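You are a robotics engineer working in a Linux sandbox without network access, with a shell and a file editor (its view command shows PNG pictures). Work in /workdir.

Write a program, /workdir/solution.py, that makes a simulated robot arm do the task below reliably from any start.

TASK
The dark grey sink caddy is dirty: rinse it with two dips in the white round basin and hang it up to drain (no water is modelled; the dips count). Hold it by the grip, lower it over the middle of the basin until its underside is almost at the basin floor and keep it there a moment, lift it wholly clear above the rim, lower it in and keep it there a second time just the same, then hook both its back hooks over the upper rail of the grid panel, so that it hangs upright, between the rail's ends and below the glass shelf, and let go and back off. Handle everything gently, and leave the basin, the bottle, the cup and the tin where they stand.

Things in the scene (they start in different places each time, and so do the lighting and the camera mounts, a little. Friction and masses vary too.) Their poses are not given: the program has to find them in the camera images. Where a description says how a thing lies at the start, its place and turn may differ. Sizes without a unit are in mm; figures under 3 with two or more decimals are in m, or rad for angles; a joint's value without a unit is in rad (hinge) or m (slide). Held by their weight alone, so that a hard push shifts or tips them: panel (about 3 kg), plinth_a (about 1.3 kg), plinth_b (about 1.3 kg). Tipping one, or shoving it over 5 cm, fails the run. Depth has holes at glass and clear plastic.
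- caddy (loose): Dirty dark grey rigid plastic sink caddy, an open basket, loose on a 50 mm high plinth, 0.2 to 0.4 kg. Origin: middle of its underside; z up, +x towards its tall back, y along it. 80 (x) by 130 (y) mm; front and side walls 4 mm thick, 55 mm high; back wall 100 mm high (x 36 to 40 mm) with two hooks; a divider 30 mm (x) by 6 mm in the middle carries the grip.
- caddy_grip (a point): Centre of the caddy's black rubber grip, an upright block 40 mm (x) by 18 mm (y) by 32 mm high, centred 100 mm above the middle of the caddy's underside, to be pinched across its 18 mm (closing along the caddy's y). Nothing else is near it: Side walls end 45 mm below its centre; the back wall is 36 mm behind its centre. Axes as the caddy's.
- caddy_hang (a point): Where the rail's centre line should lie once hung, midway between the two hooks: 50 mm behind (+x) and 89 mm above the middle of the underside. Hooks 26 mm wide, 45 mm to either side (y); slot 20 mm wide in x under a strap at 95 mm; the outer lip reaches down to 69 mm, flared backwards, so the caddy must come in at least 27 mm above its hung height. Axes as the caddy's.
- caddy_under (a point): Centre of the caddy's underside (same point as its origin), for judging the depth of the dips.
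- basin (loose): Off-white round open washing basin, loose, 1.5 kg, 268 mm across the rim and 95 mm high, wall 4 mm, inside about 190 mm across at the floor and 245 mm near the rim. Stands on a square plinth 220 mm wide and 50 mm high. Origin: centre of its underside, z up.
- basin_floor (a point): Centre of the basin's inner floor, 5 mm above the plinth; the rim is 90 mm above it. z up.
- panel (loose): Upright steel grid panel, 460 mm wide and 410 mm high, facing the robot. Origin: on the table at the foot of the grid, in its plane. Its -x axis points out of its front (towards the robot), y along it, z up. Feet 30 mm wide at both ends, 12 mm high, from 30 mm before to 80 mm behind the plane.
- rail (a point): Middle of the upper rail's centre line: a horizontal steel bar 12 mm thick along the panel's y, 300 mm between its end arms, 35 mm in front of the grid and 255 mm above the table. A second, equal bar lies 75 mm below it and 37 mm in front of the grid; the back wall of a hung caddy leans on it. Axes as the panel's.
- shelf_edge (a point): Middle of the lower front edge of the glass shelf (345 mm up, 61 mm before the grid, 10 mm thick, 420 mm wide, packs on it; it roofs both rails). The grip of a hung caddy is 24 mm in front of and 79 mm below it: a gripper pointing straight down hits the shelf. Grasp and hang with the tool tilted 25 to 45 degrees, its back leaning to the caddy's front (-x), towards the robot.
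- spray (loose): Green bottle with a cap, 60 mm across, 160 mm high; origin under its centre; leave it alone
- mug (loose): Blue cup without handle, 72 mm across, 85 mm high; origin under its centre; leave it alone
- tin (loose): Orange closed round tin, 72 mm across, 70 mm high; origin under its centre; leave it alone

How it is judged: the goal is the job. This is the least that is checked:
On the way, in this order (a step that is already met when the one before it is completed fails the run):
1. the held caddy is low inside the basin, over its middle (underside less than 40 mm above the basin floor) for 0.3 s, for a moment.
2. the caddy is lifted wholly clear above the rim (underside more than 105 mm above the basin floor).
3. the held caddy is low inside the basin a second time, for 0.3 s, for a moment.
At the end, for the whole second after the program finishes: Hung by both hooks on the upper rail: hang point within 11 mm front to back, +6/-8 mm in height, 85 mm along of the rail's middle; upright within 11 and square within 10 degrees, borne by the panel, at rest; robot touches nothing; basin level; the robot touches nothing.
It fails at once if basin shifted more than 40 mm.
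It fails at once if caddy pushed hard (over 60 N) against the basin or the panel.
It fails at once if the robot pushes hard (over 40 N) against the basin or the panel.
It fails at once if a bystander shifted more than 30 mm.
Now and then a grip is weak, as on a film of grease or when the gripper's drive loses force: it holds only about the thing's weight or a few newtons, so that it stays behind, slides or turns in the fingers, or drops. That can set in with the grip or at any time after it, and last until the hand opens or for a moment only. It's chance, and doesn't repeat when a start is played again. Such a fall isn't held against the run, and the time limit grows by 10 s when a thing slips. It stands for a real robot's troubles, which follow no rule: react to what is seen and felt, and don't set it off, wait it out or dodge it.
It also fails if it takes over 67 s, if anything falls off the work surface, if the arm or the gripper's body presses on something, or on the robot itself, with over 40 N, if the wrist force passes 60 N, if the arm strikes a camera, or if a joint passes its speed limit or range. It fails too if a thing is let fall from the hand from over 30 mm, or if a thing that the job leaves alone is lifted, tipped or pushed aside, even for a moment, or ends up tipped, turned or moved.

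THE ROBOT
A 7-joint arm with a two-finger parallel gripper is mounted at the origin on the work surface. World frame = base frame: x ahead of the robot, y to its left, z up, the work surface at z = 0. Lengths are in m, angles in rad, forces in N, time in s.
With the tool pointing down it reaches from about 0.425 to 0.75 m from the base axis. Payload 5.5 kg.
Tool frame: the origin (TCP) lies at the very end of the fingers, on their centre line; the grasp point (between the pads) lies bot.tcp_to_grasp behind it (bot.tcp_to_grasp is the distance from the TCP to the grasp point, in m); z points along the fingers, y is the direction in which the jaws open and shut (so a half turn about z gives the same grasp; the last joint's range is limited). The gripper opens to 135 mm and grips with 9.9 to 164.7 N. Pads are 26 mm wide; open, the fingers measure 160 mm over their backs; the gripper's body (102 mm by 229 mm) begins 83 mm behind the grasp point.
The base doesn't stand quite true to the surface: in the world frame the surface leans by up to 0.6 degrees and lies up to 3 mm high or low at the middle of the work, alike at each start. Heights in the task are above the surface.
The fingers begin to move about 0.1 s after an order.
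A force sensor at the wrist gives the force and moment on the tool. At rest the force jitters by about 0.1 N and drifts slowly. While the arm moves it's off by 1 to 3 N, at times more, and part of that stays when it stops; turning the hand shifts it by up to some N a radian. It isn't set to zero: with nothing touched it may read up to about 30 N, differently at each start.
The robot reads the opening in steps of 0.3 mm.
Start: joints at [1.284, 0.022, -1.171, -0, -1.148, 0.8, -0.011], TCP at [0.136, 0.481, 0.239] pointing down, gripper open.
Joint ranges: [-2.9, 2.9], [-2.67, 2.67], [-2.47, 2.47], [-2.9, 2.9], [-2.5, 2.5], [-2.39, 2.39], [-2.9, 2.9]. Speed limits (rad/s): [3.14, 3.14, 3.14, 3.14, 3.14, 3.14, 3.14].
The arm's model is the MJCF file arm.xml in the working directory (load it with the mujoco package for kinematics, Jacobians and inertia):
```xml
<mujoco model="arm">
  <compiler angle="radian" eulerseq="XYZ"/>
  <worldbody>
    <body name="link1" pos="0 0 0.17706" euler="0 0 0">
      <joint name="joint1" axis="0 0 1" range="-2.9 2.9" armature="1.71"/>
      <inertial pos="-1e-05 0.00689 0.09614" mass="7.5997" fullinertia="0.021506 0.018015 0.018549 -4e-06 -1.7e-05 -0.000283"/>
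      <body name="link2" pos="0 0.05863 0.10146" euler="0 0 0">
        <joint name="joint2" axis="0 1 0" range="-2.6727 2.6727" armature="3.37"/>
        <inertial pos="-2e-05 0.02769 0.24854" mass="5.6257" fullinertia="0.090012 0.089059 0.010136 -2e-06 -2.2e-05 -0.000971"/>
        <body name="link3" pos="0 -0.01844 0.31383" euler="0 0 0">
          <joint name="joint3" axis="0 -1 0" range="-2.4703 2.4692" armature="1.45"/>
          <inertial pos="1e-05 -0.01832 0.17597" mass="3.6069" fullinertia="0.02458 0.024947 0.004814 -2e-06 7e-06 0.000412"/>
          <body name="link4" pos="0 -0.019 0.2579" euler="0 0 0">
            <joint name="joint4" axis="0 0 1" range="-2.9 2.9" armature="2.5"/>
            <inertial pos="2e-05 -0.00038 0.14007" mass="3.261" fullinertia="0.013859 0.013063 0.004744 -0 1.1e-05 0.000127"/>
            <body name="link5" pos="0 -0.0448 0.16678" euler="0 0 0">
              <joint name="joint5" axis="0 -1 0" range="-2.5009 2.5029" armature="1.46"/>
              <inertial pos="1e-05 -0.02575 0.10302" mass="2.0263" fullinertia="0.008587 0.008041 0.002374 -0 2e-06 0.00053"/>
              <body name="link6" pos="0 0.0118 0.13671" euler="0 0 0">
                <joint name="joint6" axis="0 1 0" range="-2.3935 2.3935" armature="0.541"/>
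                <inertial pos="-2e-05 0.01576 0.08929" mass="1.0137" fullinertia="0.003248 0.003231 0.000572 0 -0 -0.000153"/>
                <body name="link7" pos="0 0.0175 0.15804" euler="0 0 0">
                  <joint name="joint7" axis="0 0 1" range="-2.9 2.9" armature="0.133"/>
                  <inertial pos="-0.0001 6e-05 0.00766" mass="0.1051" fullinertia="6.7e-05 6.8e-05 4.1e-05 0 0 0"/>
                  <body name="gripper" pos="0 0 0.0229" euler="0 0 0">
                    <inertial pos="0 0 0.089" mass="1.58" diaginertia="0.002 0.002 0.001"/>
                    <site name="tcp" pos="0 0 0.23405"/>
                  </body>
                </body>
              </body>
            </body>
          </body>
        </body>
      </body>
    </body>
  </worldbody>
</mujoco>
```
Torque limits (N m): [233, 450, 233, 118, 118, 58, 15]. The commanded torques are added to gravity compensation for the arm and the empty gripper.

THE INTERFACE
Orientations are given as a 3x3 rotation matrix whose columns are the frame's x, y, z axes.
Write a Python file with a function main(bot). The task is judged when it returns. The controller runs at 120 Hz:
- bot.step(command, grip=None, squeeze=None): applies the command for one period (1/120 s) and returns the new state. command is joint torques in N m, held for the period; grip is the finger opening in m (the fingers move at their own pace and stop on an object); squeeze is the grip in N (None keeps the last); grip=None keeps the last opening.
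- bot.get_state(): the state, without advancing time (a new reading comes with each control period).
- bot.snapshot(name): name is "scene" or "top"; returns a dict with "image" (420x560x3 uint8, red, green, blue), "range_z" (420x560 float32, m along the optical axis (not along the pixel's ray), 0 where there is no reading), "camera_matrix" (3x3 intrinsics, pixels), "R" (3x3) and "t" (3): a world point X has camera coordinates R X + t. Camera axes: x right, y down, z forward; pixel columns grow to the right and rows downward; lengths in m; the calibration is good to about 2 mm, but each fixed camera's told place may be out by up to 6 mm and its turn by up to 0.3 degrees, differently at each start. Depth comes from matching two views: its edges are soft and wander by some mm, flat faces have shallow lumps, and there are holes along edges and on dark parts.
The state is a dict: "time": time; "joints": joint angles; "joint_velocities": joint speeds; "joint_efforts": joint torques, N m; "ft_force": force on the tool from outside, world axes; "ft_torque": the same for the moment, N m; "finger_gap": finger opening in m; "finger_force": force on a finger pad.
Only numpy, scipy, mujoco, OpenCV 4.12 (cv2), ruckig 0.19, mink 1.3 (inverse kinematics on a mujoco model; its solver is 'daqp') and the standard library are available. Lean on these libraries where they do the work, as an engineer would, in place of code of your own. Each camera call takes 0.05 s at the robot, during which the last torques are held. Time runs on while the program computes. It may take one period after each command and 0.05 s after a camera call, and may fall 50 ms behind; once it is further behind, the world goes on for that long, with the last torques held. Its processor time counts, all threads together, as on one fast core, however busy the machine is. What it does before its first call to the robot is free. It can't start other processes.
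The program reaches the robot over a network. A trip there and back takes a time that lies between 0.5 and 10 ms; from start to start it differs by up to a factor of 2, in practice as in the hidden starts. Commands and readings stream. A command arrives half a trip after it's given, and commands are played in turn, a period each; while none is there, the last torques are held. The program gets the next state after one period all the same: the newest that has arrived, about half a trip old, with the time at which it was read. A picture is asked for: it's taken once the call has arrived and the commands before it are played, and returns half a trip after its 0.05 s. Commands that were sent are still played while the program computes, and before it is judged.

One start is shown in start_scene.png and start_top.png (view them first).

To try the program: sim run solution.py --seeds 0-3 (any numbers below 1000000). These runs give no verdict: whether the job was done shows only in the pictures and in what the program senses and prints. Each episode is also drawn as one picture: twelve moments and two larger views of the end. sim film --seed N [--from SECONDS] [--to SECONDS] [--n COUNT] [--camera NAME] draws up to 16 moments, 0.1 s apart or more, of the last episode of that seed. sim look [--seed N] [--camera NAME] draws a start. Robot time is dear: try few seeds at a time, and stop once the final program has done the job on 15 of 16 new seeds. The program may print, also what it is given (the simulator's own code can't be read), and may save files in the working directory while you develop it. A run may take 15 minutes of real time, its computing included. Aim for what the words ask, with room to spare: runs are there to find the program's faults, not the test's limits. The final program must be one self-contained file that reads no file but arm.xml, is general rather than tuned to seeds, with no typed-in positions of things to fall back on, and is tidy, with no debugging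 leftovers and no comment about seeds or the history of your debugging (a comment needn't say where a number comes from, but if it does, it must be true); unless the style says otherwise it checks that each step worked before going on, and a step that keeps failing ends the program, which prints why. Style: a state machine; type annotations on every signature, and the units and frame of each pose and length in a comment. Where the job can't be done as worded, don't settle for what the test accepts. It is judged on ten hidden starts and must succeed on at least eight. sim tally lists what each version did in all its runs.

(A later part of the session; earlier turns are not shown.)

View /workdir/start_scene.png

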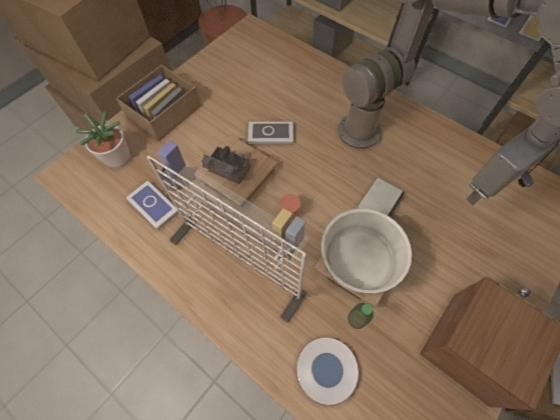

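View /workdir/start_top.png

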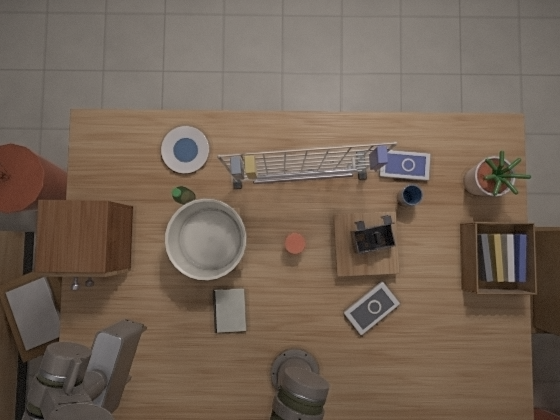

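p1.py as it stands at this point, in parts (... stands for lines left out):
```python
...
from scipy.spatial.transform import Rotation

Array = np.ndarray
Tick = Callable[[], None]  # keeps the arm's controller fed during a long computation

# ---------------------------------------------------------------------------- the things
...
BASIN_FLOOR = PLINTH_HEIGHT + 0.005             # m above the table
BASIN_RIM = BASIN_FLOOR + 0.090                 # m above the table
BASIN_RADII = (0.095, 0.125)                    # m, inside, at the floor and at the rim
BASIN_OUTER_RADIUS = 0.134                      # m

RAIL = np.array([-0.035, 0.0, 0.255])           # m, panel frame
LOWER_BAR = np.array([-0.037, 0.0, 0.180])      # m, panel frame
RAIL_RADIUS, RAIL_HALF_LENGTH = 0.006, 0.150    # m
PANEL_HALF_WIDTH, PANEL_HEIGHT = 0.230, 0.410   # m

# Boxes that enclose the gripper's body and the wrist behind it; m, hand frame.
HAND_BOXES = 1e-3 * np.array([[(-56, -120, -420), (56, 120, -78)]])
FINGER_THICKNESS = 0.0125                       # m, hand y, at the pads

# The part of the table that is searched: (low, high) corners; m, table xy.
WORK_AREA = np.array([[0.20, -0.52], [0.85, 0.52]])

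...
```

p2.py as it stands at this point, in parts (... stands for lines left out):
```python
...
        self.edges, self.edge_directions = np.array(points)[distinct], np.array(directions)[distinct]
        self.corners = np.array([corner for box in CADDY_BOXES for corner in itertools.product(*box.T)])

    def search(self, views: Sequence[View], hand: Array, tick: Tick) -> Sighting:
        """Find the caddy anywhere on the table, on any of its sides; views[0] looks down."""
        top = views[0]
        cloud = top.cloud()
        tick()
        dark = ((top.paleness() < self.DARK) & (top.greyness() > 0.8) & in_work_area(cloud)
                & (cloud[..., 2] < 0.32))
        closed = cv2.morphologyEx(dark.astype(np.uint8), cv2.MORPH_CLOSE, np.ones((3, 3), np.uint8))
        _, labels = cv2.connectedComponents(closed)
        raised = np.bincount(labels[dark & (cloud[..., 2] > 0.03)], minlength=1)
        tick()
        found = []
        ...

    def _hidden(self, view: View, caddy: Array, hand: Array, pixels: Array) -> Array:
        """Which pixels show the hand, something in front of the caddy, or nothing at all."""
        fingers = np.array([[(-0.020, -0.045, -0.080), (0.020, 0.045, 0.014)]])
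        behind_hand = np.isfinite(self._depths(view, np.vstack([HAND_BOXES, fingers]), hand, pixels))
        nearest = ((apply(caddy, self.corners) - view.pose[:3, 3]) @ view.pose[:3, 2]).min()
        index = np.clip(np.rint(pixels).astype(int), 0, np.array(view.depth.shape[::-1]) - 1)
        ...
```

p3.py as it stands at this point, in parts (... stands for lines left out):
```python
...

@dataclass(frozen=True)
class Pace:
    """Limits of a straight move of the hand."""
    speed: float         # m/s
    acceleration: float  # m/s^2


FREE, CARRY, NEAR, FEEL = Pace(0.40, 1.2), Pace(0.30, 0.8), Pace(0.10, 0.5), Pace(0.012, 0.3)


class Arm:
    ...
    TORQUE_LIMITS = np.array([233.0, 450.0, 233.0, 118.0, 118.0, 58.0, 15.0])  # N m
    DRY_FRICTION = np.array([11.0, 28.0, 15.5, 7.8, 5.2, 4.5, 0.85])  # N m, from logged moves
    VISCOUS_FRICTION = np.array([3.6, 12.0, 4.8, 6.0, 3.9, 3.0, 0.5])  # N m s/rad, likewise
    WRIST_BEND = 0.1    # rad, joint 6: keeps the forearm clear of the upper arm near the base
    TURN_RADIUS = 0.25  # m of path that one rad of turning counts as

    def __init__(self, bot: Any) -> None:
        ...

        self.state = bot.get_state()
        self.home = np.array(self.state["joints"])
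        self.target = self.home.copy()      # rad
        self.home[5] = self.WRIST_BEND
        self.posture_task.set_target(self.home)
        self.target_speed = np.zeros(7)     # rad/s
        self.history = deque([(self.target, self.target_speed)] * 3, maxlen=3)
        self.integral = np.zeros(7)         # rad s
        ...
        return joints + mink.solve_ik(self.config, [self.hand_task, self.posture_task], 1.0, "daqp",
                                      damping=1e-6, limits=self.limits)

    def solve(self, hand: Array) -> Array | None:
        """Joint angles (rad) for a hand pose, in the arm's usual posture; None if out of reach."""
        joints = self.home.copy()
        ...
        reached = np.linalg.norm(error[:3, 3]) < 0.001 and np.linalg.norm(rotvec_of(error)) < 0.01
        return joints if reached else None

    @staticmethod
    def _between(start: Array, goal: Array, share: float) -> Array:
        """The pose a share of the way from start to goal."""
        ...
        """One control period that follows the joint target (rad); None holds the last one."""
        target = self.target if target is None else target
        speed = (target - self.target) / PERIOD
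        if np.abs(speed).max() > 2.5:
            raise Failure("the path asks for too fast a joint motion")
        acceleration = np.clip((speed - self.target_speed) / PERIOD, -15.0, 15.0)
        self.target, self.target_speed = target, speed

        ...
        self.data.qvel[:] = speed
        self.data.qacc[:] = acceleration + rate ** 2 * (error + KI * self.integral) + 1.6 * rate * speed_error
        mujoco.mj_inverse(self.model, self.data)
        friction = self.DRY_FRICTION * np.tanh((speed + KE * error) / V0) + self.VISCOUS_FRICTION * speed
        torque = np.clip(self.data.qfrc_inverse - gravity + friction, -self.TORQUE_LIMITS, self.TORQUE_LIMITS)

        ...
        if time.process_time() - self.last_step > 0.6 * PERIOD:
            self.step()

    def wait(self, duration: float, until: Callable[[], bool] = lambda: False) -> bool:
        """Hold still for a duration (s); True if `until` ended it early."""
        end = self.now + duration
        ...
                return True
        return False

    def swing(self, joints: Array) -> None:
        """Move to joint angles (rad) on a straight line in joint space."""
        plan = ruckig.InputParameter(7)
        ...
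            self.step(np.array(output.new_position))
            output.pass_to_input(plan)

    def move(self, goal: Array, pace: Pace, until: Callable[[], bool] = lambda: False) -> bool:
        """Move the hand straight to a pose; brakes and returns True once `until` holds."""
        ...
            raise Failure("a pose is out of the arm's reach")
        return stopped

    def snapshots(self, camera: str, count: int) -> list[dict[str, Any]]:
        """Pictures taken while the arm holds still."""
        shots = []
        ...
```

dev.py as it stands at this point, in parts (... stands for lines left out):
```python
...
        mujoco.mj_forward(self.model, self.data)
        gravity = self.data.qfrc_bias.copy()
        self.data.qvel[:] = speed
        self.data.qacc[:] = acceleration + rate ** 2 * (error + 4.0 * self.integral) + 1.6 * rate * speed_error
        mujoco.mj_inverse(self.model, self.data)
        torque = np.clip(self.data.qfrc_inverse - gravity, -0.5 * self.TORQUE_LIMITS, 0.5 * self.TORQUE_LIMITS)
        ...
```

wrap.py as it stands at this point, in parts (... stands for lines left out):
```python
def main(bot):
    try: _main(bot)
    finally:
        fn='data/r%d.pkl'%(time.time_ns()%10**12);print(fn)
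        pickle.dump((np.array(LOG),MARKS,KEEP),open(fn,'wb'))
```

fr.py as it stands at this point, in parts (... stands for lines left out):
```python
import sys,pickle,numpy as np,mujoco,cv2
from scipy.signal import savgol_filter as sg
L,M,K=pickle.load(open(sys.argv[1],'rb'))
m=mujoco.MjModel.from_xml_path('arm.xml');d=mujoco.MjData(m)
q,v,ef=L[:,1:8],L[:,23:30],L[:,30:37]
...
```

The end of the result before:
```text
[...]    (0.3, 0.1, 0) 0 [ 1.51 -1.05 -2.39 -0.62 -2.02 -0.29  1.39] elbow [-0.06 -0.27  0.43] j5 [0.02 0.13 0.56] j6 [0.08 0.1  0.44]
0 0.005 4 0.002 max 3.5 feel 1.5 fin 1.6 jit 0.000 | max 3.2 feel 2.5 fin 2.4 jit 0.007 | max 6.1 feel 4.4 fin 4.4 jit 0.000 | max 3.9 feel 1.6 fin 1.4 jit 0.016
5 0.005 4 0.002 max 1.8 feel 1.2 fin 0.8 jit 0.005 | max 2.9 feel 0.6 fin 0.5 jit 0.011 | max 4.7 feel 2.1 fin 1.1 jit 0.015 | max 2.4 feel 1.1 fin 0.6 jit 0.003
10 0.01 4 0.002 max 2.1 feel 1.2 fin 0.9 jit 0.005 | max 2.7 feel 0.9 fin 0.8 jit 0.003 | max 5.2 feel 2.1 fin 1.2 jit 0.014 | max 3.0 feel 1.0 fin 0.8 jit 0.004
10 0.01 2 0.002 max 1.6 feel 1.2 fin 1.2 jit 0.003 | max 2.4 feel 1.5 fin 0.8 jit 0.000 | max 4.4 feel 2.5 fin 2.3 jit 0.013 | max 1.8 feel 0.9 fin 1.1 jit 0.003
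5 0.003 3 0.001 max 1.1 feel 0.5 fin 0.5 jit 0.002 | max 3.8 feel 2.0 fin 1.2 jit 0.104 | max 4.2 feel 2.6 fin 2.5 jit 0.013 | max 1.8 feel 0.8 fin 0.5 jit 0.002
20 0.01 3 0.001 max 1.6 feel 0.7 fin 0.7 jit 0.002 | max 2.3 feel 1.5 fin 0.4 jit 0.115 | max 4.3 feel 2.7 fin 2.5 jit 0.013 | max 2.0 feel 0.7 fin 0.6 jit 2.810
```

```bash
cd /workdir; python - <<'E'
s=open('p1.py').read()
a=s.index('# Boxes that enclose the gripper');b=s.index('# The part of the table')
s=s[:a]+'''# Boxes that enclose the panel; m, panel frame.
PANEL_BOXES = 1e-3 * np.array([
    [(-8, -238, 0), (10, 238, 414)],      # grid
    [(-45, -160, 168), (0, 160, 266)],    # both rails
    [(-63, -213, 335), (0, 213, 440)],    # shelf and packs
])

# Boxes that enclose the gripper; m, hand frame.
HAND_BOXES = 1e-3 * np.array([
    [(-53, -117, -235), (53, 117, -81)],  # body
    [(-50, -50, -420), (50, 50, -235)],   # wrist
])
FINGER_BOX = 1e-3 * np.array([[(-20, -45, -81), (20, 45, 14)]])  # both fingers, nearly shut
FINGER_THICKNESS, PAD_WIDTH = 0.0125, 0.026     # m

'''+s[b:]
s=s.replace("BASIN_OUTER_RADIUS = 0.134                      # m\n","")
s=s.replace('''def cast(''','''def inside(boxes: Array, frame: Array, points: Array, margin: float = 0.0) -> Array:
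    """Which points (m) lie within `margin` (m) of any of the boxes that are posed at `frame`."""
    local = apply(inv(frame), points)[..., None, :]
    return ((local > boxes[:, 0] - margin) & (local < boxes[:, 1] + margin)).all(-1).any(-1)


def skin(boxes: Array, spacing: float) -> Array:
    """Points (m) on the faces of boxes, at most `spacing` (m) apart."""
    faces = []
    for low, high in boxes:
        axes = [np.linspace(a, b, int(np.ceil((b - a) / spacing)) + 1) for a, b in zip(low, high)]
        grid = np.stack(np.meshgrid(*axes), -1).reshape(-1, 3)
        faces.append(grid[((grid == low) | (grid == high)).any(1)])
    return np.vstack(faces)


def cast(''')
open('p1.py','w').write(s)

s=open('p2.py').read()
s=s.replace("def search(self, views: Sequence[View], hand: Array, tick: Tick)","def search(self, views: Sequence[View], hand: Array, panel: Array, tick: Tick)")
s=s.replace('''                & (cloud[..., 2] < 0.32))
''','''                & (cloud[..., 2] < 0.32))
        dark[dark] = ~(inside(np.vstack([HAND_BOXES, FINGER_BOX]), hand, cloud[dark], 0.01)
                       | inside(PANEL_BOXES, panel, cloud[dark]))
''')
s=s.replace('''        fingers = np.array([[(-0.020, -0.045, -0.080), (0.020, 0.045, 0.014)]])
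''','').replace("np.vstack([HAND_BOXES, fingers])","np.vstack([HAND_BOXES, FINGER_BOX])")
s+='''class Obstacles:
    """Everything but the caddy: the panel as boxes, the rest as a map of heights."""

    CELL = 0.008                                      # m
    AREA = np.array([[-0.30, -0.90], [1.00, 0.90]])   # m, table xy: low and high corners
    COLUMN = np.array([[(-0.13, -0.13, 0.0), (0.13, 0.13, 0.40)]])  # m, table frame: the robot's base

    def __init__(self, top: View, panel: Array, caddy: Array, hand: Array, tick: Tick) -> None:
        """`top` looks down on the scene, in which the caddy stands on its plinth."""
        self.panel = panel
        points = top.cloud(2).reshape(-1, 3)
        points = points[(points[:, 2] > 0.008) & (points[:, 2] < 0.30)]
        tick()
        points = points[~inside(np.vstack([HAND_BOXES, FINGER_BOX]), hand, points, 0.06)]
        # Soft depth edges smear the panel over the table behind it.
        points = points[~inside(np.array([[(-0.065, -0.26, 0.02), (0.15, 0.26, 0.5)]]), panel, points)]
        whole_caddy = np.array([[CADDY_BOXES[:, 0].min(0), CADDY_BOXES[:, 1].max(0)]])
        points[inside(whole_caddy, caddy, points, 0.015) & (points[:, 2] > PLINTH_HEIGHT), 2] = PLINTH_HEIGHT
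        self.heights = np.zeros(np.ceil((self.AREA[1] - self.AREA[0]) / self.CELL).astype(int))
        np.maximum.at(self.heights, self._cells(points), points[:, 2])
        self.heights = ndimage.maximum_filter(self.heights, 3)
        tick()

    def _cells(self, points: Array) -> tuple[Array, ...]:
        """Indices of the map's cells under points (m, table frame)."""
        cells = ((points[:, :2] - self.AREA[0]) / self.CELL).astype(int)
        return tuple(np.clip(cells, 0, np.array(self.heights.shape) - 1).T)

    def clear(self, points: Array) -> bool:
        """Whether points (m, table frame) all keep a few mm off everything."""
        return not (np.any(points[:, 2] < self.heights[self._cells(points)] + 0.005)
                    or inside(PANEL_BOXES, self.panel, points, 0.005).any()
                    or inside(self.COLUMN, np.eye(4), points).any())


'''
open('p2.py','w').write(s)

s=open('p3.py').read()
s=s.replace('KE * error) / V0','5.0 * error) / 0.005').replace('KI * self','4.0 * self').replace('-IM, IM','-0.002, 0.002').replace("WRIST_BEND = 0.1 ","WRIST_BEND = -0.1")
s=s.replace('''        self.target = self.home.copy()      # rad
        self.home[5] = self.WRIST_BEND
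        self.posture_task.set_target(self.home)
''','''        self.posture = np.r_[self.home[:5], self.WRIST_BEND, self.home[6]]
        self.posture_task.set_target(self.posture)
        self.target = self.home.copy()      # rad
''')
a=s.index('    def solve(');b=s.index('    @staticmethod')
s=s[:a]+'''    def trace(self, joints: Array, goal: Array, steps: int = 10) -> list[Array]:
        """Joint angles (rad) along a straight move from `joints` to a hand pose; [] if it fails."""
        start, path = self.hand_at(joints), [joints]
        for share in np.r_[np.linspace(0.0, 1.0, steps + 1)[1:], 1.0, 1.0]:
            path.append(self._towards(path[-1], self._between(start, goal, share)))
            self.tick()
        error = inv(self.hand_at(path[-1])) @ goal
        reached = np.linalg.norm(error[:3, 3]) < 0.001 and np.linalg.norm(rotvec_of(error)) < 0.01
        return path if reached and np.abs(np.diff(path, axis=0)).max() < 0.6 else []

    def solve(self, hand: Array) -> Array | None:
        """Joint angles (rad) for a hand pose, in the arm's usual posture; None if out of reach."""
        joints = self.posture.copy()
        wrist = apply(hand, np.array([0.0, 0.0, -0.4]))
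        joints[0] = np.arctan2(wrist[1], wrist[0])
        turn = inv(self.hand_at(joints)) @ hand
        joints[6] = np.clip(np.arctan2(turn[1, 0] - turn[0, 1], turn[0, 0] + turn[1, 1]), -2.7, 2.7)
        path = self.trace(joints, hand)
        return path[-1] if path else None

'''+s[b:]
a=s.index('    def swing(');b=s.index('    def snapshots')
s=s[:a]+'''    def _run(self, length: float, pace: Pace, joints_at: Callable[[float], Array], until: Check) -> bool:
        """Follow a path, given by share of its length; brakes and returns True once `until` holds."""
        plan = ruckig.InputParameter(1)
        plan.current_position, plan.target_position = [0.0], [length]
        plan.max_velocity, plan.max_acceleration = [pace.speed], [pace.acceleration]
        plan.max_jerk = [10.0 * pace.acceleration]
        generator, output = ruckig.Ruckig(1, PERIOD), ruckig.OutputParameter(1)
        stopped, working = False, True
        while working:
            working = generator.update(plan, output) == ruckig.Result.Working
            output.pass_to_input(plan)
            self.step(joints_at(output.new_position[0] / length))
            if not stopped and until():
                stopped = True
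                plan.control_interface = ruckig.ControlInterface.Velocity
                plan.max_acceleration, plan.max_jerk = [2.0 * pace.acceleration], [60.0 * pace.acceleration]
        return stopped

    def swing(self, joints: Array, until: Check = lambda: False) -> bool:
        """Move to joint angles (rad) on a straight line in joint space."""
        start = self.target
        length = max(np.abs(joints - start).max(), 1e-4)
        return self._run(length, SWING, lambda share: start + share * (joints - start), until)

    def move(self, goal: Array, pace: Pace, until: Check = lambda: False,
             offset: Callable[[float], Array] = lambda share: np.zeros(3)) -> bool:
        """Move the hand to a pose; `offset` (m, table axes) bends the otherwise straight path."""
        start = self.hand_at(self.target)
        length = max(np.linalg.norm(goal[:3, 3] - start[:3, 3]), 1e-4,
                     self.TURN_RADIUS * np.linalg.norm(rotvec_of(inv(start) @ goal)))
        astray = False

        def joints_at(share: float) -> Array:
            nonlocal astray
            hand = self._between(start, goal, share)
            hand[:3, 3] += offset(share)
            joints = self._towards(self.target, hand)
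            astray = astray or np.linalg.norm(self.hand_at(joints)[:3, 3] - hand[:3, 3]) > 0.003
            return joints

        stopped = self._run(length, pace, joints_at, lambda: astray or until())
        if astray:
            raise Failure("a pose is out of the arm's reach")
        return stopped

    def set_fingers(self, opening: float, speed: float) -> None:
        """Ramp the ordered opening to `opening` (m) at `speed` (m/s), holding the arm still."""
        for value in np.linspace(self.gap, opening, int(abs(opening - self.gap) / speed / PERIOD) + 2):
            self.opening = float(value)
            self.step()

'''+s[b:]
s=s.replace("until: Callable[[], bool]","until: Check")
s=s.replace('''    """Limits of a straight move of the hand."""
    speed: float         # m/s
    acceleration: float  # m/s^2


FREE, CARRY, NEAR, FEEL = Pace(0.40, 1.2), Pace(0.30, 0.8), Pace(0.10, 0.5), Pace(0.012, 0.3)
''','''    """Limits of a move."""
    speed: float         # m/s of the hand; rad/s of the fastest joint in a swing
    acceleration: float  # m/s^2; rad/s^2 in a swing


SWING, CARRY, NEAR, FEEL = Pace(1.2, 2.5), Pace(0.30, 0.7), Pace(0.12, 0.5), Pace(0.012, 0.3)
''')
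s=s.replace('''        if np.abs(speed).max() > 2.5:
            raise Failure("the path asks for too fast a joint motion")
''','''        speed /= max(1.0, np.abs(speed).max() / self.TOP_SPEED)
        target = self.target + speed * PERIOD
''').replace("    TURN_RADIUS =","    TOP_SPEED = 2.2     # rad/s\n    TURN_RADIUS =")
open('p3.py','w').write(s)
s=open('p1.py').read()
s=s.replace("Tick = Callable[[], None]  #","Check = Callable[[], bool]\nTick = Callable[[], None]  #")
open('p1.py','w').write(s)
E
cat > p4.py <<'E'
# ---------------------------------------------------------------------------- the job

SQUEEZE = 60.0                              # N
TRAVEL_HEIGHT = BASIN_RIM + 0.038           # m, the caddy's underside above the table
DIP_HEIGHT = BASIN_FLOOR + 0.012            # m, likewise
DIP_TIME = 0.9                              # s at the bottom of each dip
ENTRY_HEIGHT = 0.038                        # m above the hung height at which the hooks cross the rail
ENTRY_PITCH = np.radians(3.0)               # keeps the underside off the lower bar
TOUCH_FORCE, BUMP_FORCE = 2.5, 9.0          # N: felt on purpose, and met by accident
MAX_FAILURES = 4


@dataclass(frozen=True)
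class Grasp:
    """A way to take hold of the caddy."""
    hand: Array   # hand in the caddy frame
    width: float  # m between the pads

    @property
    def opening(self) -> float:
        """Opening (m) with which the fingers come and go."""
        return self.width + 0.042


def pinch(tilt: float) -> Grasp:
    """Pinch of the grip with the tool's back leaning `tilt` degrees to the caddy's front."""
    return Grasp(pose(GRIP, 0.0, np.pi - np.radians(tilt)), GRIP_WIDTH)


def clasp(side: int) -> Grasp:
    """Hold across the basket at its +y or -y end, for a caddy that lies on the other end."""
    return Grasp(pose((0.0, side * 0.048, 0.036), -side * np.pi / 2, np.pi - np.radians(45)), 0.080)


WORKING_GRASPS = [pinch(tilt) for tilt in (35, 41, 29)]
# These serve only to stand a fallen caddy up again, so either way round will do.
RIGHTING_GRASPS = [Grasp(grasp.hand @ pose(yaw=turn), grasp.width)
                   for grasp in (*map(pinch, (0, 20, -20, 45, -45, 60)), clasp(1), clasp(-1))
                   for turn in (0.0, np.pi)]


class Slip(Failure):
    """The caddy moved in the fingers or left them."""


class State(Enum):
    SURVEY = auto()    # find the basin, the panel and the caddy
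    GRASP = auto()     # take hold of the caddy
    LIFT = auto()      # raise it and see that it came along
    RINSE = auto()     # one dip
    HOOK = auto()      # feel for the rail and lower the hooks onto it
    RELEASE = auto()   # let go and back off
    FIND = auto()      # see where the caddy is, with the hand empty
    RECOVER = auto()   # decide what to do after a step has failed
    SET_DOWN = auto()  # stand the caddy somewhere flat, to take hold afresh
    DONE = auto()


class Job:
    """The state machine: each state is a method that returns the next state."""

    def __init__(self, bot: Any) -> None:
        self.finder = CaddyFinder()
        self.hand_skin = skin(HAND_BOXES, 0.02)
        self.caddy_skin = skin(CADDY_BOXES[[0, 4, 7, 8]], 0.02)
        self.arm = Arm(bot)
        self.corrections = {"top": np.eye(4), "scene": np.eye(4)}  # see View
        self.obstacles: Obstacles
        self.basin: Array    # m, table xy
        self.panel: Array    # pose
        self.stand: Array    # pose of the caddy as first seen on its plinth
        self.caddy: Array    # pose of the caddy as last seen standing free
        self.grasp: Grasp = WORKING_GRASPS[0]
        self.held: Array | None = None  # caddy in the hand frame, while the fingers are shut on it
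        self.righting: Array | None = None  # pose in which to stand a fallen caddy up
        self.dips = 0

    def run(self) -> None:
        """Step through the states until the job is done or has failed too often."""
        state, failures = State.SURVEY, 0
        while state is not State.DONE:
            try:
                state = getattr(self, f"do_{state.name.lower()}")()
            except Failure as failure:
                failures += 1
                print(f"{self.arm.now:5.1f} s  {state.name} failed: {failure}")
                if failures > MAX_FAILURES:
                    print("giving up: too many steps have failed")
                    return
                state = State.SURVEY if state is State.SURVEY else State.RECOVER
        print(f"{self.arm.now:5.1f} s  done: dipped {self.dips} times and hung on the rail")

    # ------------------------------------------------------------------ states

    def do_survey(self) -> State:
        """Bring both cameras into the table frame and find the things."""
        arm = self.arm
        self.corrections = {camera: np.eye(4) for camera in self.corrections}
        views = self.look(3)
        told = [view.pose.copy() for view in views]
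        arm.table = level_views(views)
        centres = []
        for view in views:
            arm.tick()
            centres.append(find_basin(view))
        self.basin = np.mean(centres, axis=0)
        if np.linalg.norm(centres[0] - centres[1]) > 0.03:
            raise Failure("the cameras disagree about the basin")
        for camera, view, before, centre in zip(self.corrections, views, told, centres):
            view.pose[:2, 3] += self.basin - centre
            self.corrections[camera] = view.pose @ inv(before)
        arm.tick()
        self.panel = find_panel(views[0], arm.tick)
        self.caddy = self.stand = self.locate(views)
        self.obstacles = Obstacles(views[0], self.panel, self.caddy, arm.hand, arm.tick)
        return State.GRASP

    def do_grasp(self) -> State:
        """Come in along the fingers and close them gently."""
        arm = self.arm
        self.grasp, joints, self.righting = self.plan_grasp()
        hand = self.caddy @ self.grasp.hand
        arm.opening, arm.squeeze = self.grasp.opening, SQUEEZE
        self.swing_clear(joints)
        arm.move(hand @ pose((0.0, 0.0, -0.045)), CARRY)
        arm.wait(0.1)
        if arm.move(hand, NEAR, self.pushed(BUMP_FORCE)):
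            raise Failure("the fingers bumped into something")
        arm.set_fingers(self.grasp.width - 0.008, 0.08)
        arm.opening = 0.0
        arm.wait(0.6, lambda: arm.state["finger_force"] > 0.8 * SQUEEZE)
        arm.wait(0.1)
        if not self.gripping():
            raise Failure(f"no firm hold: {arm.gap * 1e3:.1f} mm, {arm.state['finger_force']:.0f} N")
        # The pads centre and square the caddy; along them it is where it was seen.
        shift = apply(inv(arm.hand), hand[:3, 3]) * (1, 0, 1)
        self.held = pose(shift) @ inv(self.grasp.hand)
        return State.LIFT

    def do_lift(self) -> State:
        """Raise the caddy a little, see that it follows, and take it up to travel height."""
        caddy = self.carried()
        rise = ENTRY_HEIGHT if self.on_rail(caddy, 0.03) else 0.020
        self.carry(pose((0.0, 0.0, rise)) @ caddy, NEAR)
        if self.righting is None:
            self.check_hold()
        caddy = self.carried()
        overhang = apply(inv(self.panel) @ caddy, self.caddy_skin).T
        if np.abs(overhang[1]).min() < PANEL_HALF_WIDTH and overhang[0].max() > LOWER_BAR[0] - 0.025:
            caddy = pose(self.panel[:3, 0] * (LOWER_BAR[0] - 0.025 - overhang[0].max())) @ caddy
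            self.carry(caddy, NEAR)
        self.carry(self.aloft(caddy), CARRY)
        if self.righting is not None:
            return State.SET_DOWN
        return State.RINSE if self.dips < 2 else State.HOOK

    def do_rinse(self) -> State:
        """Lower the caddy almost to the basin floor, keep it there and lift it clear."""
        above, low = (pose((*self.basin, z), yaw_of(self.panel)) for z in (TRAVEL_HEIGHT, DIP_HEIGHT))
        self.travel(above)
        self.carry(low, NEAR)
        end = self.arm.now + DIP_TIME
        self.check_hold()
        self.arm.wait(end - self.arm.now)
        off = self.carried(measured=True)[:3, 3] - low[:3, 3]
        if not self.gripping():
            raise Slip("the hold was lost during the dip")
        if np.linalg.norm(off) > 0.008:
            raise Failure("the caddy did not reach the bottom of the basin")
        self.dips += 1
        self.carry(above, NEAR)
        return State.RINSE if self.dips < 2 else State.HOOK

    def do_hook(self) -> State:
        """Bring the back wall up to the rail, step back to the slot's middle and lower."""
        arm = self.arm
        hung = self.panel @ pose(RAIL, 0.0, ENTRY_PITCH) @ pose(-HANG)
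        back, up = hung[:3, 0], hung[:3, 2]

        def entry(x: float, z: float = ENTRY_HEIGHT) -> Array:
            """The caddy x and z (m, along its own axes) from its hung pose."""
            return hung @ pose((x, 0.0, z))

        self.travel(entry(-0.075))
        self.check_hold()
        self.carry(entry(-0.008), NEAR)
        arm.wait(0.15)
        if not self.feel(entry(SLOT_PLAY + 0.012), -back):
            raise Failure("the back wall did not meet the rail")
        x = (inv(hung) @ self.carried(measured=True))[0, 3] - SLOT_PLAY - 0.001
        if abs(x) > 0.011:
            raise Failure("the caddy met something before the rail")
        self.carry(entry(x), NEAR)
        arm.wait(0.15)

        # On the way down the hand gives way to whatever pushes the hooks sideways.
        free, given = arm.force, np.zeros(3)

        def give_way(_: float) -> Array:
            push = (arm.force - free) @ back
            given[:] += back * np.clip(push - np.clip(push, -1.2, 1.2), -4.0, 4.0) * 0.004 * PERIOD
            return given

        if self.carry(entry(x, 0.009), Pace(0.04, 0.3), self.pushed(2 * TOUCH_FORCE, up), give_way, False):
            raise Failure("the hooks caught on top of the rail")
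        arm.wait(0.1)
        if not self.feel(self.carried() @ pose((0.0, 0.0, -0.021)), up):
            raise Failure("the hooks did not come down on the rail")
        return State.RELEASE

    def do_release(self) -> State:
        """Open the fingers and withdraw along them."""
        arm = self.arm
        self.held = None
        if arm.gap < self.grasp.opening - 0.005:
            arm.set_fingers(self.grasp.opening, 0.08)
            arm.wait(0.5, lambda: arm.gap > self.grasp.opening - 0.003)
        hand = arm.hand_at(arm.target)
        for distance in (0.13, 0.09, 0.05):
            away = hand @ pose((0.0, 0.0, -distance))
            if hand[2, 3] < 0.33 and arm.trace(arm.target, away, 4):
                arm.move(away, CARRY)
                break
        return State.FIND

    def do_find(self) -> State:
        """See whether the caddy hangs as it should, or else where it has come to rest."""
        arm = self.arm
        views = self.look(3)
        hung = self.finder.refine(views, self.panel @ pose(RAIL - HANG), arm.hand, arm.tick)
        if hung.support > 0.6 and hung.pixels > 300 and self.on_rail(hung.pose, 0.012):
            self.caddy = hung.pose
        else:
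            try:
                self.caddy = self.locate(views)
            except Failure:  # the arm may be hiding it
                self.swing_clear(arm.home)
                self.caddy = self.locate(self.look(3))
        return State.DONE if self.dips >= 2 and self.on_rail(self.caddy, 0.012) else State.GRASP

    def do_recover(self) -> State:
        """Never let go of a caddy that is still aloft in the fingers: set it down first."""
        arm = self.arm
        arm.wait(0.25)
        if self.held is None or arm.gap < 0.003:
            return State.RELEASE
        sighting = self.see_held()
        if sighting is not None:
            self.held = inv(arm.hand) @ sighting
        return State.SET_DOWN

    def do_set_down(self) -> State:
        """Stand the caddy on its plinth or on the basin floor, whichever is nearer."""
        arm, caddy = self.arm, self.carried()
        if self.righting is not None:
            place = self.righting
            joints = arm.solve(self.aloft(place) @ inv(self.held))
            if joints is None or arm.swing(joints, self.dropped):
                raise Slip("the caddy could not be turned upright")
        else:
            places = [self.caddy] if lean_of(self.caddy) < 0.05 and self.caddy[2, 3] < 0.1 else []
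            places += [self.stand, pose((*self.basin, BASIN_FLOOR), yaw_of(self.panel))]
            place = min(places, key=lambda spot: np.linalg.norm(spot[:2, 3] - caddy[:2, 3]))
            if np.linalg.norm(place[:2, 3] - caddy[:2, 3]) > 0.025:
                local = inv(self.panel) @ caddy
                if local[0, 3] > RAIL[0] - HANG[0] - 0.07 and abs(local[1, 3]) < 0.1 and local[2, 3] > 0.14:
                    local[2, 3] = RAIL[2] - HANG[2] + ENTRY_HEIGHT
                    self.carry(self.panel @ local, NEAR, weak=True)
                    local[0, 3] = RAIL[0] - HANG[0] - 0.075
                    self.carry(self.panel @ local, NEAR, weak=True)
                self.carry(self.aloft(self.carried()), NEAR, weak=True)
                self.travel(self.aloft(place), weak=True)
        if self.carried()[2, 3] > place[2, 3] + 0.015:
            self.carry(pose((0.0, 0.0, 0.012)) @ place, NEAR, must_arrive=False, weak=True)
        arm.wait(0.1)
        self.carry(pose((0.0, 0.0, -0.006)) @ place, Pace(0.025, 0.3),
                   self.pushed(TOUCH_FORCE, place[:3, 2]), must_arrive=False, weak=True)
        if self.carried()[2, 3] > place[2, 3] + 0.025:
            raise Failure("the caddy did not get down to its support")
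        return State.RELEASE

    # ------------------------------------------------------------------ seeing

    def look(self, count: int) -> list[View]:
        """Views from the top and the scene camera, each averaged over `count` snapshots."""
        self.arm.wait(0.08)
        return [View(self.arm.snapshots(camera, count), correction)
                for camera, correction in self.corrections.items()]

    def locate(self, views: Sequence[View]) -> Array:
        """Pose of the free caddy; one that stands on something flat is taken to be exactly upright."""
        arm = self.arm
        sighting = self.finder.search(views, arm.hand, self.panel, arm.tick)
        if sighting.support < 0.68 or sighting.pixels < 600:
            raise Failure(f"the caddy was not recognised (support {sighting.support:.2f})")
        x, y, z = sighting.pose[:3, 3]
        support = min((0.0, PLINTH_HEIGHT, BASIN_FLOOR), key=lambda height: abs(height - z + 0.001))
        if lean_of(sighting.pose) > 0.09 or abs(z - support) > 0.006:
            return sighting.pose
        upright = pose((x, y, support), yaw_of(sighting.pose))
        return self.finder.refine(views, upright, arm.hand, arm.tick, np.eye(6)[:, [0, 1, 5]]).pose

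    def see_held(self) -> Array | None:
        """Pose of the caddy in the fingers, which let it slide and pitch; None if not seen there."""
        arm = self.arm
        views, hand = self.look(1), arm.hand
        freedoms = np.eye(6)[:, [0, 1, 2, 4]]
        expected = hand @ self.held
        best = self.finder.refine(views, expected, hand, arm.tick, freedoms)
        if best.support < 0.75:
            guesses = [self.finder.judge(views, pose((0, 0, -drop)) @ expected @ about(GRIP, pose(pitch=pitch)),
                                         hand, arm.tick)
                       for drop in (0.0, 0.010, 0.020) for pitch in (-0.4, -0.2, 0.0, 0.2, 0.4)]
            guess = max(guesses, key=lambda sighting: sighting.support)
            best = max(best, self.finder.refine(views, guess.pose, hand, arm.tick, freedoms),
                       key=lambda sighting: sighting.support)
        if best.support < 0.6 or best.pixels < 200:
            return None
        sideways = apply(inv(expected), apply(best.pose, GRIP))[1]  # the cameras' error: the pads centre it
        return best.pose @ pose((0.0, -sideways, 0.0))

    def check_hold(self) -> None:
        """Raise Slip unless the cameras show the caddy where the hand should be holding it."""
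        seen = self.see_held()
        if seen is None:
            raise Slip("the caddy is not seen in the hand")
        change = inv(self.carried(measured=True)) @ seen
        slide, turn = np.linalg.norm(apply(change, GRIP) - GRIP), np.linalg.norm(rotvec_of(change))
        if slide > 0.007 or turn > np.radians(7.0) or not self.gripping():
            raise Slip(f"the caddy slid {slide * 1e3:.0f} mm and turned {np.degrees(turn):.0f} degrees")

    def on_rail(self, caddy: Array, tolerance: float) -> bool:
        """Whether a caddy pose is upright and square, its hang point within `tolerance` (m) of the rail."""
        local = inv(self.panel) @ caddy
        off = np.abs(apply(local, HANG) - RAIL)
        return bool(max(off[0], off[2]) < tolerance and off[1] < 0.08
                    and lean_of(local) < np.radians(11.0) and abs(yaw_of(local)) < np.radians(9.0))

    # ------------------------------------------------------------------ feeling and moving

    def gripping(self) -> bool:
        """Whether the fingers are firmly shut on something of the expected width."""
        return (abs(self.arm.gap - self.grasp.width) < 0.003
                and self.arm.state["finger_force"] > 0.5 * SQUEEZE)

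    def dropped(self) -> bool:
        """Whether the fingers have shut on nothing."""
        return self.arm.gap < 0.003

    def pushed(self, limit: float, direction: Array | None = None) -> Check:
        """A check for the wrist force changing by `limit` (N), along a direction or in any."""
        before = self.arm.force

        def check() -> bool:
            change = self.arm.force - before
            return bool((np.linalg.norm(change) if direction is None else change @ direction) > limit)

        return check

    def carried(self, measured: bool = False) -> Array:
        """Pose of the held caddy, by the arm's target or by its measured joints."""
        return (self.arm.hand if measured else self.arm.hand_at(self.arm.target)) @ self.held

    def aloft(self, caddy: Array) -> Array:
        """A caddy pose raised until all of it is at least at travel height."""
        lowest = apply(caddy, self.finder.corners)[:, 2].min()
        return pose((0.0, 0.0, max(0.0, TRAVEL_HEIGHT - lowest))) @ caddy

    def carry(self, caddy: Array, pace: Pace, touched: Check | None = None,
              offset: Callable[[float], Array] = lambda share: np.zeros(3),
              must_arrive: bool = True, weak: bool = False) -> bool:
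        """Move the held caddy to a pose; True if a touch ended the move.

        A weakening grip ends it with Slip; if the grip is known to be `weak`, only a drop does.
        """
        touched = touched or self.pushed(BUMP_FORCE)
        lost = self.dropped if weak else lambda: not self.gripping()
        causes: list[Check] = []

        def until() -> bool:
            causes.extend(check for check in (lost, touched) if check())
            return bool(causes)

        stopped = self.arm.move(caddy @ inv(self.held), pace, until, offset)
        if lost in causes or lost():
            raise Slip("the fingers lost their hold")
        if stopped and must_arrive:
            raise Failure("the caddy bumped into something")
        return stopped

    def feel(self, caddy: Array, reaction: Array) -> bool:
        """Creep towards a caddy pose; True if a push along `reaction` (table axes) was felt first."""
        return self.carry(caddy, FEEL, self.pushed(TOUCH_FORCE, reaction), must_arrive=False)

    def travel(self, caddy: Array, weak: bool = False) -> None:
        """Carry across the table, bowing the path away from the base so that the arm need not fold."""
        start, goal = self.carried()[:3, 3], caddy[:3, 3]
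        bow = 0.0
        if start[1] * goal[1] < 0 and abs(goal[1] - start[1]) > 0.3:
            bow = max(0.0, 0.47 - (start[0] + goal[0]) / 2)  # m
        self.carry(caddy, CARRY, self.pushed(2 * BUMP_FORCE),
                   lambda share: np.array([4 * bow * share * (1 - share), 0.0, 0.0]), weak=weak)

    # ------------------------------------------------------------------ planning

    def path_clear(self, path: Sequence[Array], grasp: Grasp, loaded: bool = False) -> bool:
        """Whether the open hand, and the caddy if `loaded`, are clear at each of the joint angles (rad)."""
        half = grasp.opening / 2 + FINGER_THICKNESS
        fingers = np.array([[(-PAD_WIDTH / 2, -half, -0.08), (PAD_WIDTH / 2, half, self.arm.bot.tcp_to_grasp)]])
        points = np.vstack([self.hand_skin, skin(fingers, 0.02)])
        if loaded:
            points = np.vstack([points, apply(inv(grasp.hand), self.caddy_skin)])
        for joints in path:
            self.arm.tick()
            if not self.obstacles.clear(apply(self.arm.hand_at(joints), points)):
                return False
        return len(path) > 0

    def swing_clear(self, joints: Array) -> None:
        """Swing the empty hand to joint angles (rad), by way of a high pose if things are in the way."""
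        arm = self.arm
        high = [np.r_[end[0], -0.3, -1.2, 0.0, -1.9, 0.2, end[6]] for end in (arm.target, joints)]
        for route in ([joints], [high[0], joints], [high[1], joints], [*high, joints]):
            legs = zip([arm.target, *route], route)
            if all(self.path_clear(np.linspace(a, b, 14)[1:], self.grasp) for a, b in legs):
                for waypoint in route:
                    arm.swing(waypoint)
                return
        raise Failure("there is no clear way for the hand")

    def approach(self, caddy: Array, grasp: Grasp) -> Array | None:
        """Joint angles (rad) from which a grasp can be reached along the fingers; None if it cannot."""
        hand = caddy @ grasp.hand
        if hand[2, 2] > -0.45:  # too flat for the wrist
            return None
        joints = self.arm.solve(hand)
        if joints is None:
            return None
        path = self.arm.trace(joints, hand @ pose((0.0, 0.0, -0.12)), 4)
        return path[-1] if self.path_clear(path, grasp) else None

    def plan_grasp(self) -> tuple[Grasp, Array, Array | None]:
        """A grasp, the joint angles (rad) to start it from, and a pose to right the caddy in if need be."""
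        arm = self.arm
        over_basin = pose((*self.basin, TRAVEL_HEIGHT), yaw_of(self.panel))
        for grasp in WORKING_GRASPS:
            joints = self.approach(self.caddy, grasp)
            if joints is None:
                continue
            raised = arm.trace(joints, self.aloft(self.caddy) @ grasp.hand, 4)
            if raised and lean_of(self.caddy) < 0.7 and abs(yaw_of(self.caddy)) < 1.2:
                return grasp, joints, None
        places = [pose(self.stand[:3, 3], yaw) for yaw in (0.0, 0.5, -0.5, 1.0, -1.0)]
        places = [place for place in places if self.approach(place, WORKING_GRASPS[0]) is not None]
        for grasp in sorted(RIGHTING_GRASPS, key=lambda option: (self.caddy @ option.hand)[2, 2]):
            joints = self.approach(self.caddy, grasp)
            raised = [] if joints is None else arm.trace(joints, self.aloft(self.caddy) @ grasp.hand, 4)
            for place in places if raised else []:
                turned = arm.solve(self.aloft(place) @ grasp.hand)
                if (turned is not None and self.approach(place, grasp) is not None
                        and self.path_clear(np.linspace(raised[-1], turned, 14)[1:], grasp, loaded=True)):
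                    return grasp, joints, place
        raise Failure("the caddy lies where the hand cannot take it")


def main(bot: Any) -> None:
    """Do the job with the given robot."""
    cv2.setNumThreads(1)
    Job(bot).run()
E
cat > wrap.py <<'E'

import pickle
KEEP=[];LOG=[];MARKS=[];_main=main
_step=Arm.step
def _s(self,target=None):
    _step(self,target);s=self.state
    LOG.append(np.r_[s['time'],s['joints'],self.target,s['ft_force'],s['ft_torque'],s['finger_gap'],s['finger_force'],s['joint_velocities'],s['joint_efforts']])
Arm.step=_s
def _w(name):
    f=getattr(Job,name)
    def g(self):
        MARKS.append((name[3:],self.arm.now));return f(self)
    setattr(Job,name,g)
for n in dir(Job):
    if n.startswith('do_'): _w(n)
_sh={};_snap=Arm.snapshots
def _sn(self,c,n): _sh[c]=_snap(self,c,n);return _sh[c]
Arm.snapshots=_sn
def _fmt(D): return '%s %s'%((D[:3,3]*1e3).round(1),np.degrees(rotvec_of(D)).round(1))
_J=[None];_R=[None];_ref=CaddyFinder.refine
def _rf(self,*a): _R[0]=_ref(self,*a);return _R[0]
CaddyFinder.refine=_rf
def _keep(j,tag,T): KEEP.append((tag,[_sh['top'],_sh['scene']],list(j.corrections.values()),j.arm.hand,T))
_see=Job.see_held
def _se(self):
    r=_see(self);_keep(self,'held',_R[0].pose)
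    print('   %.1f held'%self.arm.now,r if r is None else _fmt(inv(self.carried(True)@pose(GRIP))@r@pose(GRIP)),round(_R[0].support,2),_R[0].pixels);return r
Job.see_held=_se
_loc=Job.locate
def _lo(self,v):
    _J[0]=self
    try: r=_loc(self,v);print('   %.1f loc'%self.arm.now,_fmt(r),round(_R[0].support,2),_R[0].pixels);return r
    finally: _keep(self,'loc',_R[0].pose)
Job.locate=_lo
_feel=Job.feel
def _fe(self,*a):
    r=_feel(self,*a);print('   %.1f feel'%self.arm.now,r,((apply(inv(self.panel)@self.carried(True),HANG)-RAIL)*1e3).round(1));return r
Job.feel=_fe
def main(bot):
    try: _main(bot)
    finally:
        j=_J[0];_keep(j,'end',j.caddy)
        print('   end',_fmt(inv(j.panel@pose(RAIL))@j.caddy@pose(HANG)),round(_R[0].support,2),_R[0].pixels)
        fn='data/r%d.pkl'%(time.time_ns()//1000%10**10);print('  ',fn,' '.join('%s@%.1f'%m for m in MARKS))
        pickle.dump((np.array(LOG),MARKS,KEEP,dict(basin=j.basin,panel=j.panel,table=j.arm.table,stand=j.stand)),open(fn,'wb'))
E
sed -i "s/L,M,K=pickle.load(open(sys.argv\[1\],'rb'))/L,M,K=pickle.load(open(sys.argv[1],'rb'))[:3]/" plot.py fr.py
cat > build.sh <<'E'
cat p1.py p2.py p3.py p4.py > solution.py; cat solution.py wrap.py > dev.py
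E
sh build.sh; time sim run dev.py --seeds 1-4
```

```text
seed 1: ran (36.22 s, 0.05 s of it while the program computed)
  peaks (forces smoothed over 0.04 s; joint_speed as a share of its limit): {'wrist_N': 5.06, 'joint_speed': 0.61}
  printed:
       0.8 loc [386.5 315.7  50. ] [ 0.   0.  -0.9] 0.89 2394
       5.7 held [-2.   0.   0.6] [ 0.   5.2 -0. ] 0.87 1170
       10.8 held [ 3.3 -0.  -2. ] [-0.   7.8 -0. ] 0.88 576
     10.8 s  RINSE failed: the caddy slid 4 mm and turned 8 degrees
       11.3 held [ 2.7 -0.  -3.7] [ 0.   5.7 -0. ] 0.92 621
       14.5 loc [ 518.1 -275.3   55. ] [0.  0.  5.2] 0.9 1652
       18.2 held [-0.2 -0.   1.1] [ 0.   2.2 -0. ] 0.93 648
       21.0 held [-0.4 -0.1  0.2] [-0.   0.7 -0. ] 0.9 620
       24.6 held [-1.2 -0.   0.8] [-0.  -0.1  0. ] 0.92 630
       28.2 held [-1.6  0.  -0. ] [0.  0.7 0. ] 0.92 1238
       30.2 feel True [ 4.2  0.1 37.7]
       32.8 feel True [-2.7  0.  -1.2]
     34.9 s  done: dipped 2 times and hung on the rail
       end [ 3.   1.9 -1.1] [-1.1 -2.1  1. ] 0.64 1329
       data/r4886956531.pkl survey@0.0 grasp@0.8 lift@5.0 rinse@6.6 recover@10.8 set_down@11.3 release@12.1 find@13.8 grasp@14.5 lift@17.4 rinse@19.1 rinse@23.0 hook@26.6 release@32.8 find@34.4
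seed 2: ran (27.37 s, 0.05 s of it while the program computed)
  peaks (forces smoothed over 0.04 s; joint_speed as a share of its limit): {'wrist_N': 5.9, 'joint_speed': 0.6}
  printed:
       0.8 loc [ 426.8 -251.5   50. ] [ 0.   0.  -8.1] 0.88 2120
       6.7 held [-0.5 -0.1 -1. ] [-0.   1.2 -0. ] 0.89 1038
       11.8 held [ 0.2 -0.2  0.9] [ 0.   1.2 -0. ] 0.9 1267
       15.3 held [-0.6 -0.   1.8] [-0.   1.6 -0. ] 0.92 1209
       19.4 held [0.9 0.  0.3] [ 0.   2.3 -0. ] 0.89 1145
       21.3 feel True [ 2.7  0.1 37.8]
       23.9 feel True [-4.3  0.2 -1.5]
     26.0 s  done: dipped 2 times and hung on the rail
       end [-4.8  1.2 -1.1] [-0.3 -3.4  1.9] 0.73 1242
       data/r4873472919.pkl survey@0.0 grasp@0.8 lift@5.9 rinse@7.6 rinse@13.7 hook@17.3 release@23.9 find@25.5
seed 3: stopped at 44.53 s: the program stopped with an error, or used up its computing time (44.53 s, 0.06 s of it while the program computed)
  peaks (forces smoothed over 0.04 s; joint_speed as a share of its limit): {'wrist_N': 11.34, 'joint_speed': 0.7}
  printed:
    Traceback (most recent call last):
      File "/workdir/dev.py", line 1293, in main
        pickle.dump((np.array(LOG),MARKS,KEEP,dict(basin=j.basin,panel=j.panel,table=j.arm.table,stand=j.stand)),open(fn,'wb'))
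        ~~~~~~~~~~~^^^^^^^^^^^^^^^^^^^^^^^^^^^^^^^^^^^^^^^^^^^^^^^^^^^^^^^^^^^^^^^^^^^^^^^^^^^^^^^^^^^^^^^^^^^^^^^^^^^^^^^^^^^^
    OSError: [Errno 27] File too large
       1.0 loc [456.9 320.7  50. ] [ 0.   0.  -3.2] 0.88 2378
       5.8 held [0.5 0.  0.9] [0.  2.4 0. ] 0.85 1199
      7.6 s  RINSE failed: the fingers lost their hold
       8.1 held [-2.2  0.  -5.2] [-0.   2.8  0. ] 0.87 1194
       14.2 loc [460.2 316.8  50. ] [ 0.  0. -3.] 0.88 2388
       17.9 held [-1.8 -0.  -2.5] [-0.   6.6 -0. ] 0.88 1049
       22.8 held [ 0.1 -0.  -2.7] [-0.   6.4  0. ] 0.9 1080
       26.4 held [-0.  -0.  -2.4] [-0.   6.4  0. ] 0.9 1067
       30.1 held [ 2.1 -0.1 -2.9] [-0.   7.2 -0. ] 0.81 1115
     30.1 s  HOOK failed: the caddy slid 4 mm and turned 7 degrees
       30.6 held [ 3.1  0.  -3.7] [ 0.   7.9 -0. ] 0.82 1043
     40.3 s  FIND failed: the caddy was not recognised (support 0.37)
     41.3 s  RELEASE failed: a pose is out of the arm's reach
     44.5 s  FIND failed: the caddy was not recognised (support 0.38)
    giving up: too many steps have failed
       end [-214.7  314.  -116. ] [0.  0.  4.2] 0.35 2837
       data/r4896996966.pkl survey@0.0 grasp@1.0 lift@5.0 rinse@6.7 recover@7.6 set_down@8.1 release@11.6 find@13.3 grasp@14.2 lift@17.1 rinse@18.8 rinse@24.8 hook@28.4 recover@30.1 set_down@30.6 release@34.2 find@35.8 recover@40.3 release@40.5 recover@41.3 release@41.6 find@41.6
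seed 4: ran (27.12 s, 0.05 s of it while the program computed)
  peaks (forces smoothed over 0.04 s; joint_speed as a share of its limit): {'wrist_N': 8.33, 'joint_speed': 0.47}
  printed:
       0.8 loc [ 549.  -208.8   50. ] [0.  0.  1.5] 0.8 2010
       6.4 held [-3.5 -0.   0.8] [ 0.   5.4 -0. ] 0.83 932
       11.2 held [-4.4 -0.   1.6] [-0.   3.4  0. ] 0.84 996
       14.8 held [-3.3 -0.1  1.7] [-0.   2.5 -0. ] 0.9 1033
       18.7 held [-3.4  0.  -1.4] [ 0.  1. -0.] 0.87 1172
       21.2 feel True [ 9.3 -0.1 37.6]
       23.6 feel True [ 2.4 -0.1 -0.5]
     25.8 s  done: dipped 2 times and hung on the rail
       end [-4.4 -1.2  2.1] [ 0.9 -7.5  1.3] 0.66 1135
       data/r4874994267.pkl survey@0.0 grasp@0.8 lift@5.6 rinse@7.3 rinse@13.2 hook@16.8 release@23.6 find@25.3
seed 1 drawn, picture: /workdir/pics/film_13_1.png
seed 2 drawn, picture: /workdir/pics/film_13_2.png
seed 3 drawn, picture: /workdir/pics/film_13_3.png
seed 4 drawn, picture: /workdir/pics/film_13_4.png
4 run

real	0m57.863s
user	0m0.022s
sys	0m0.017s
```

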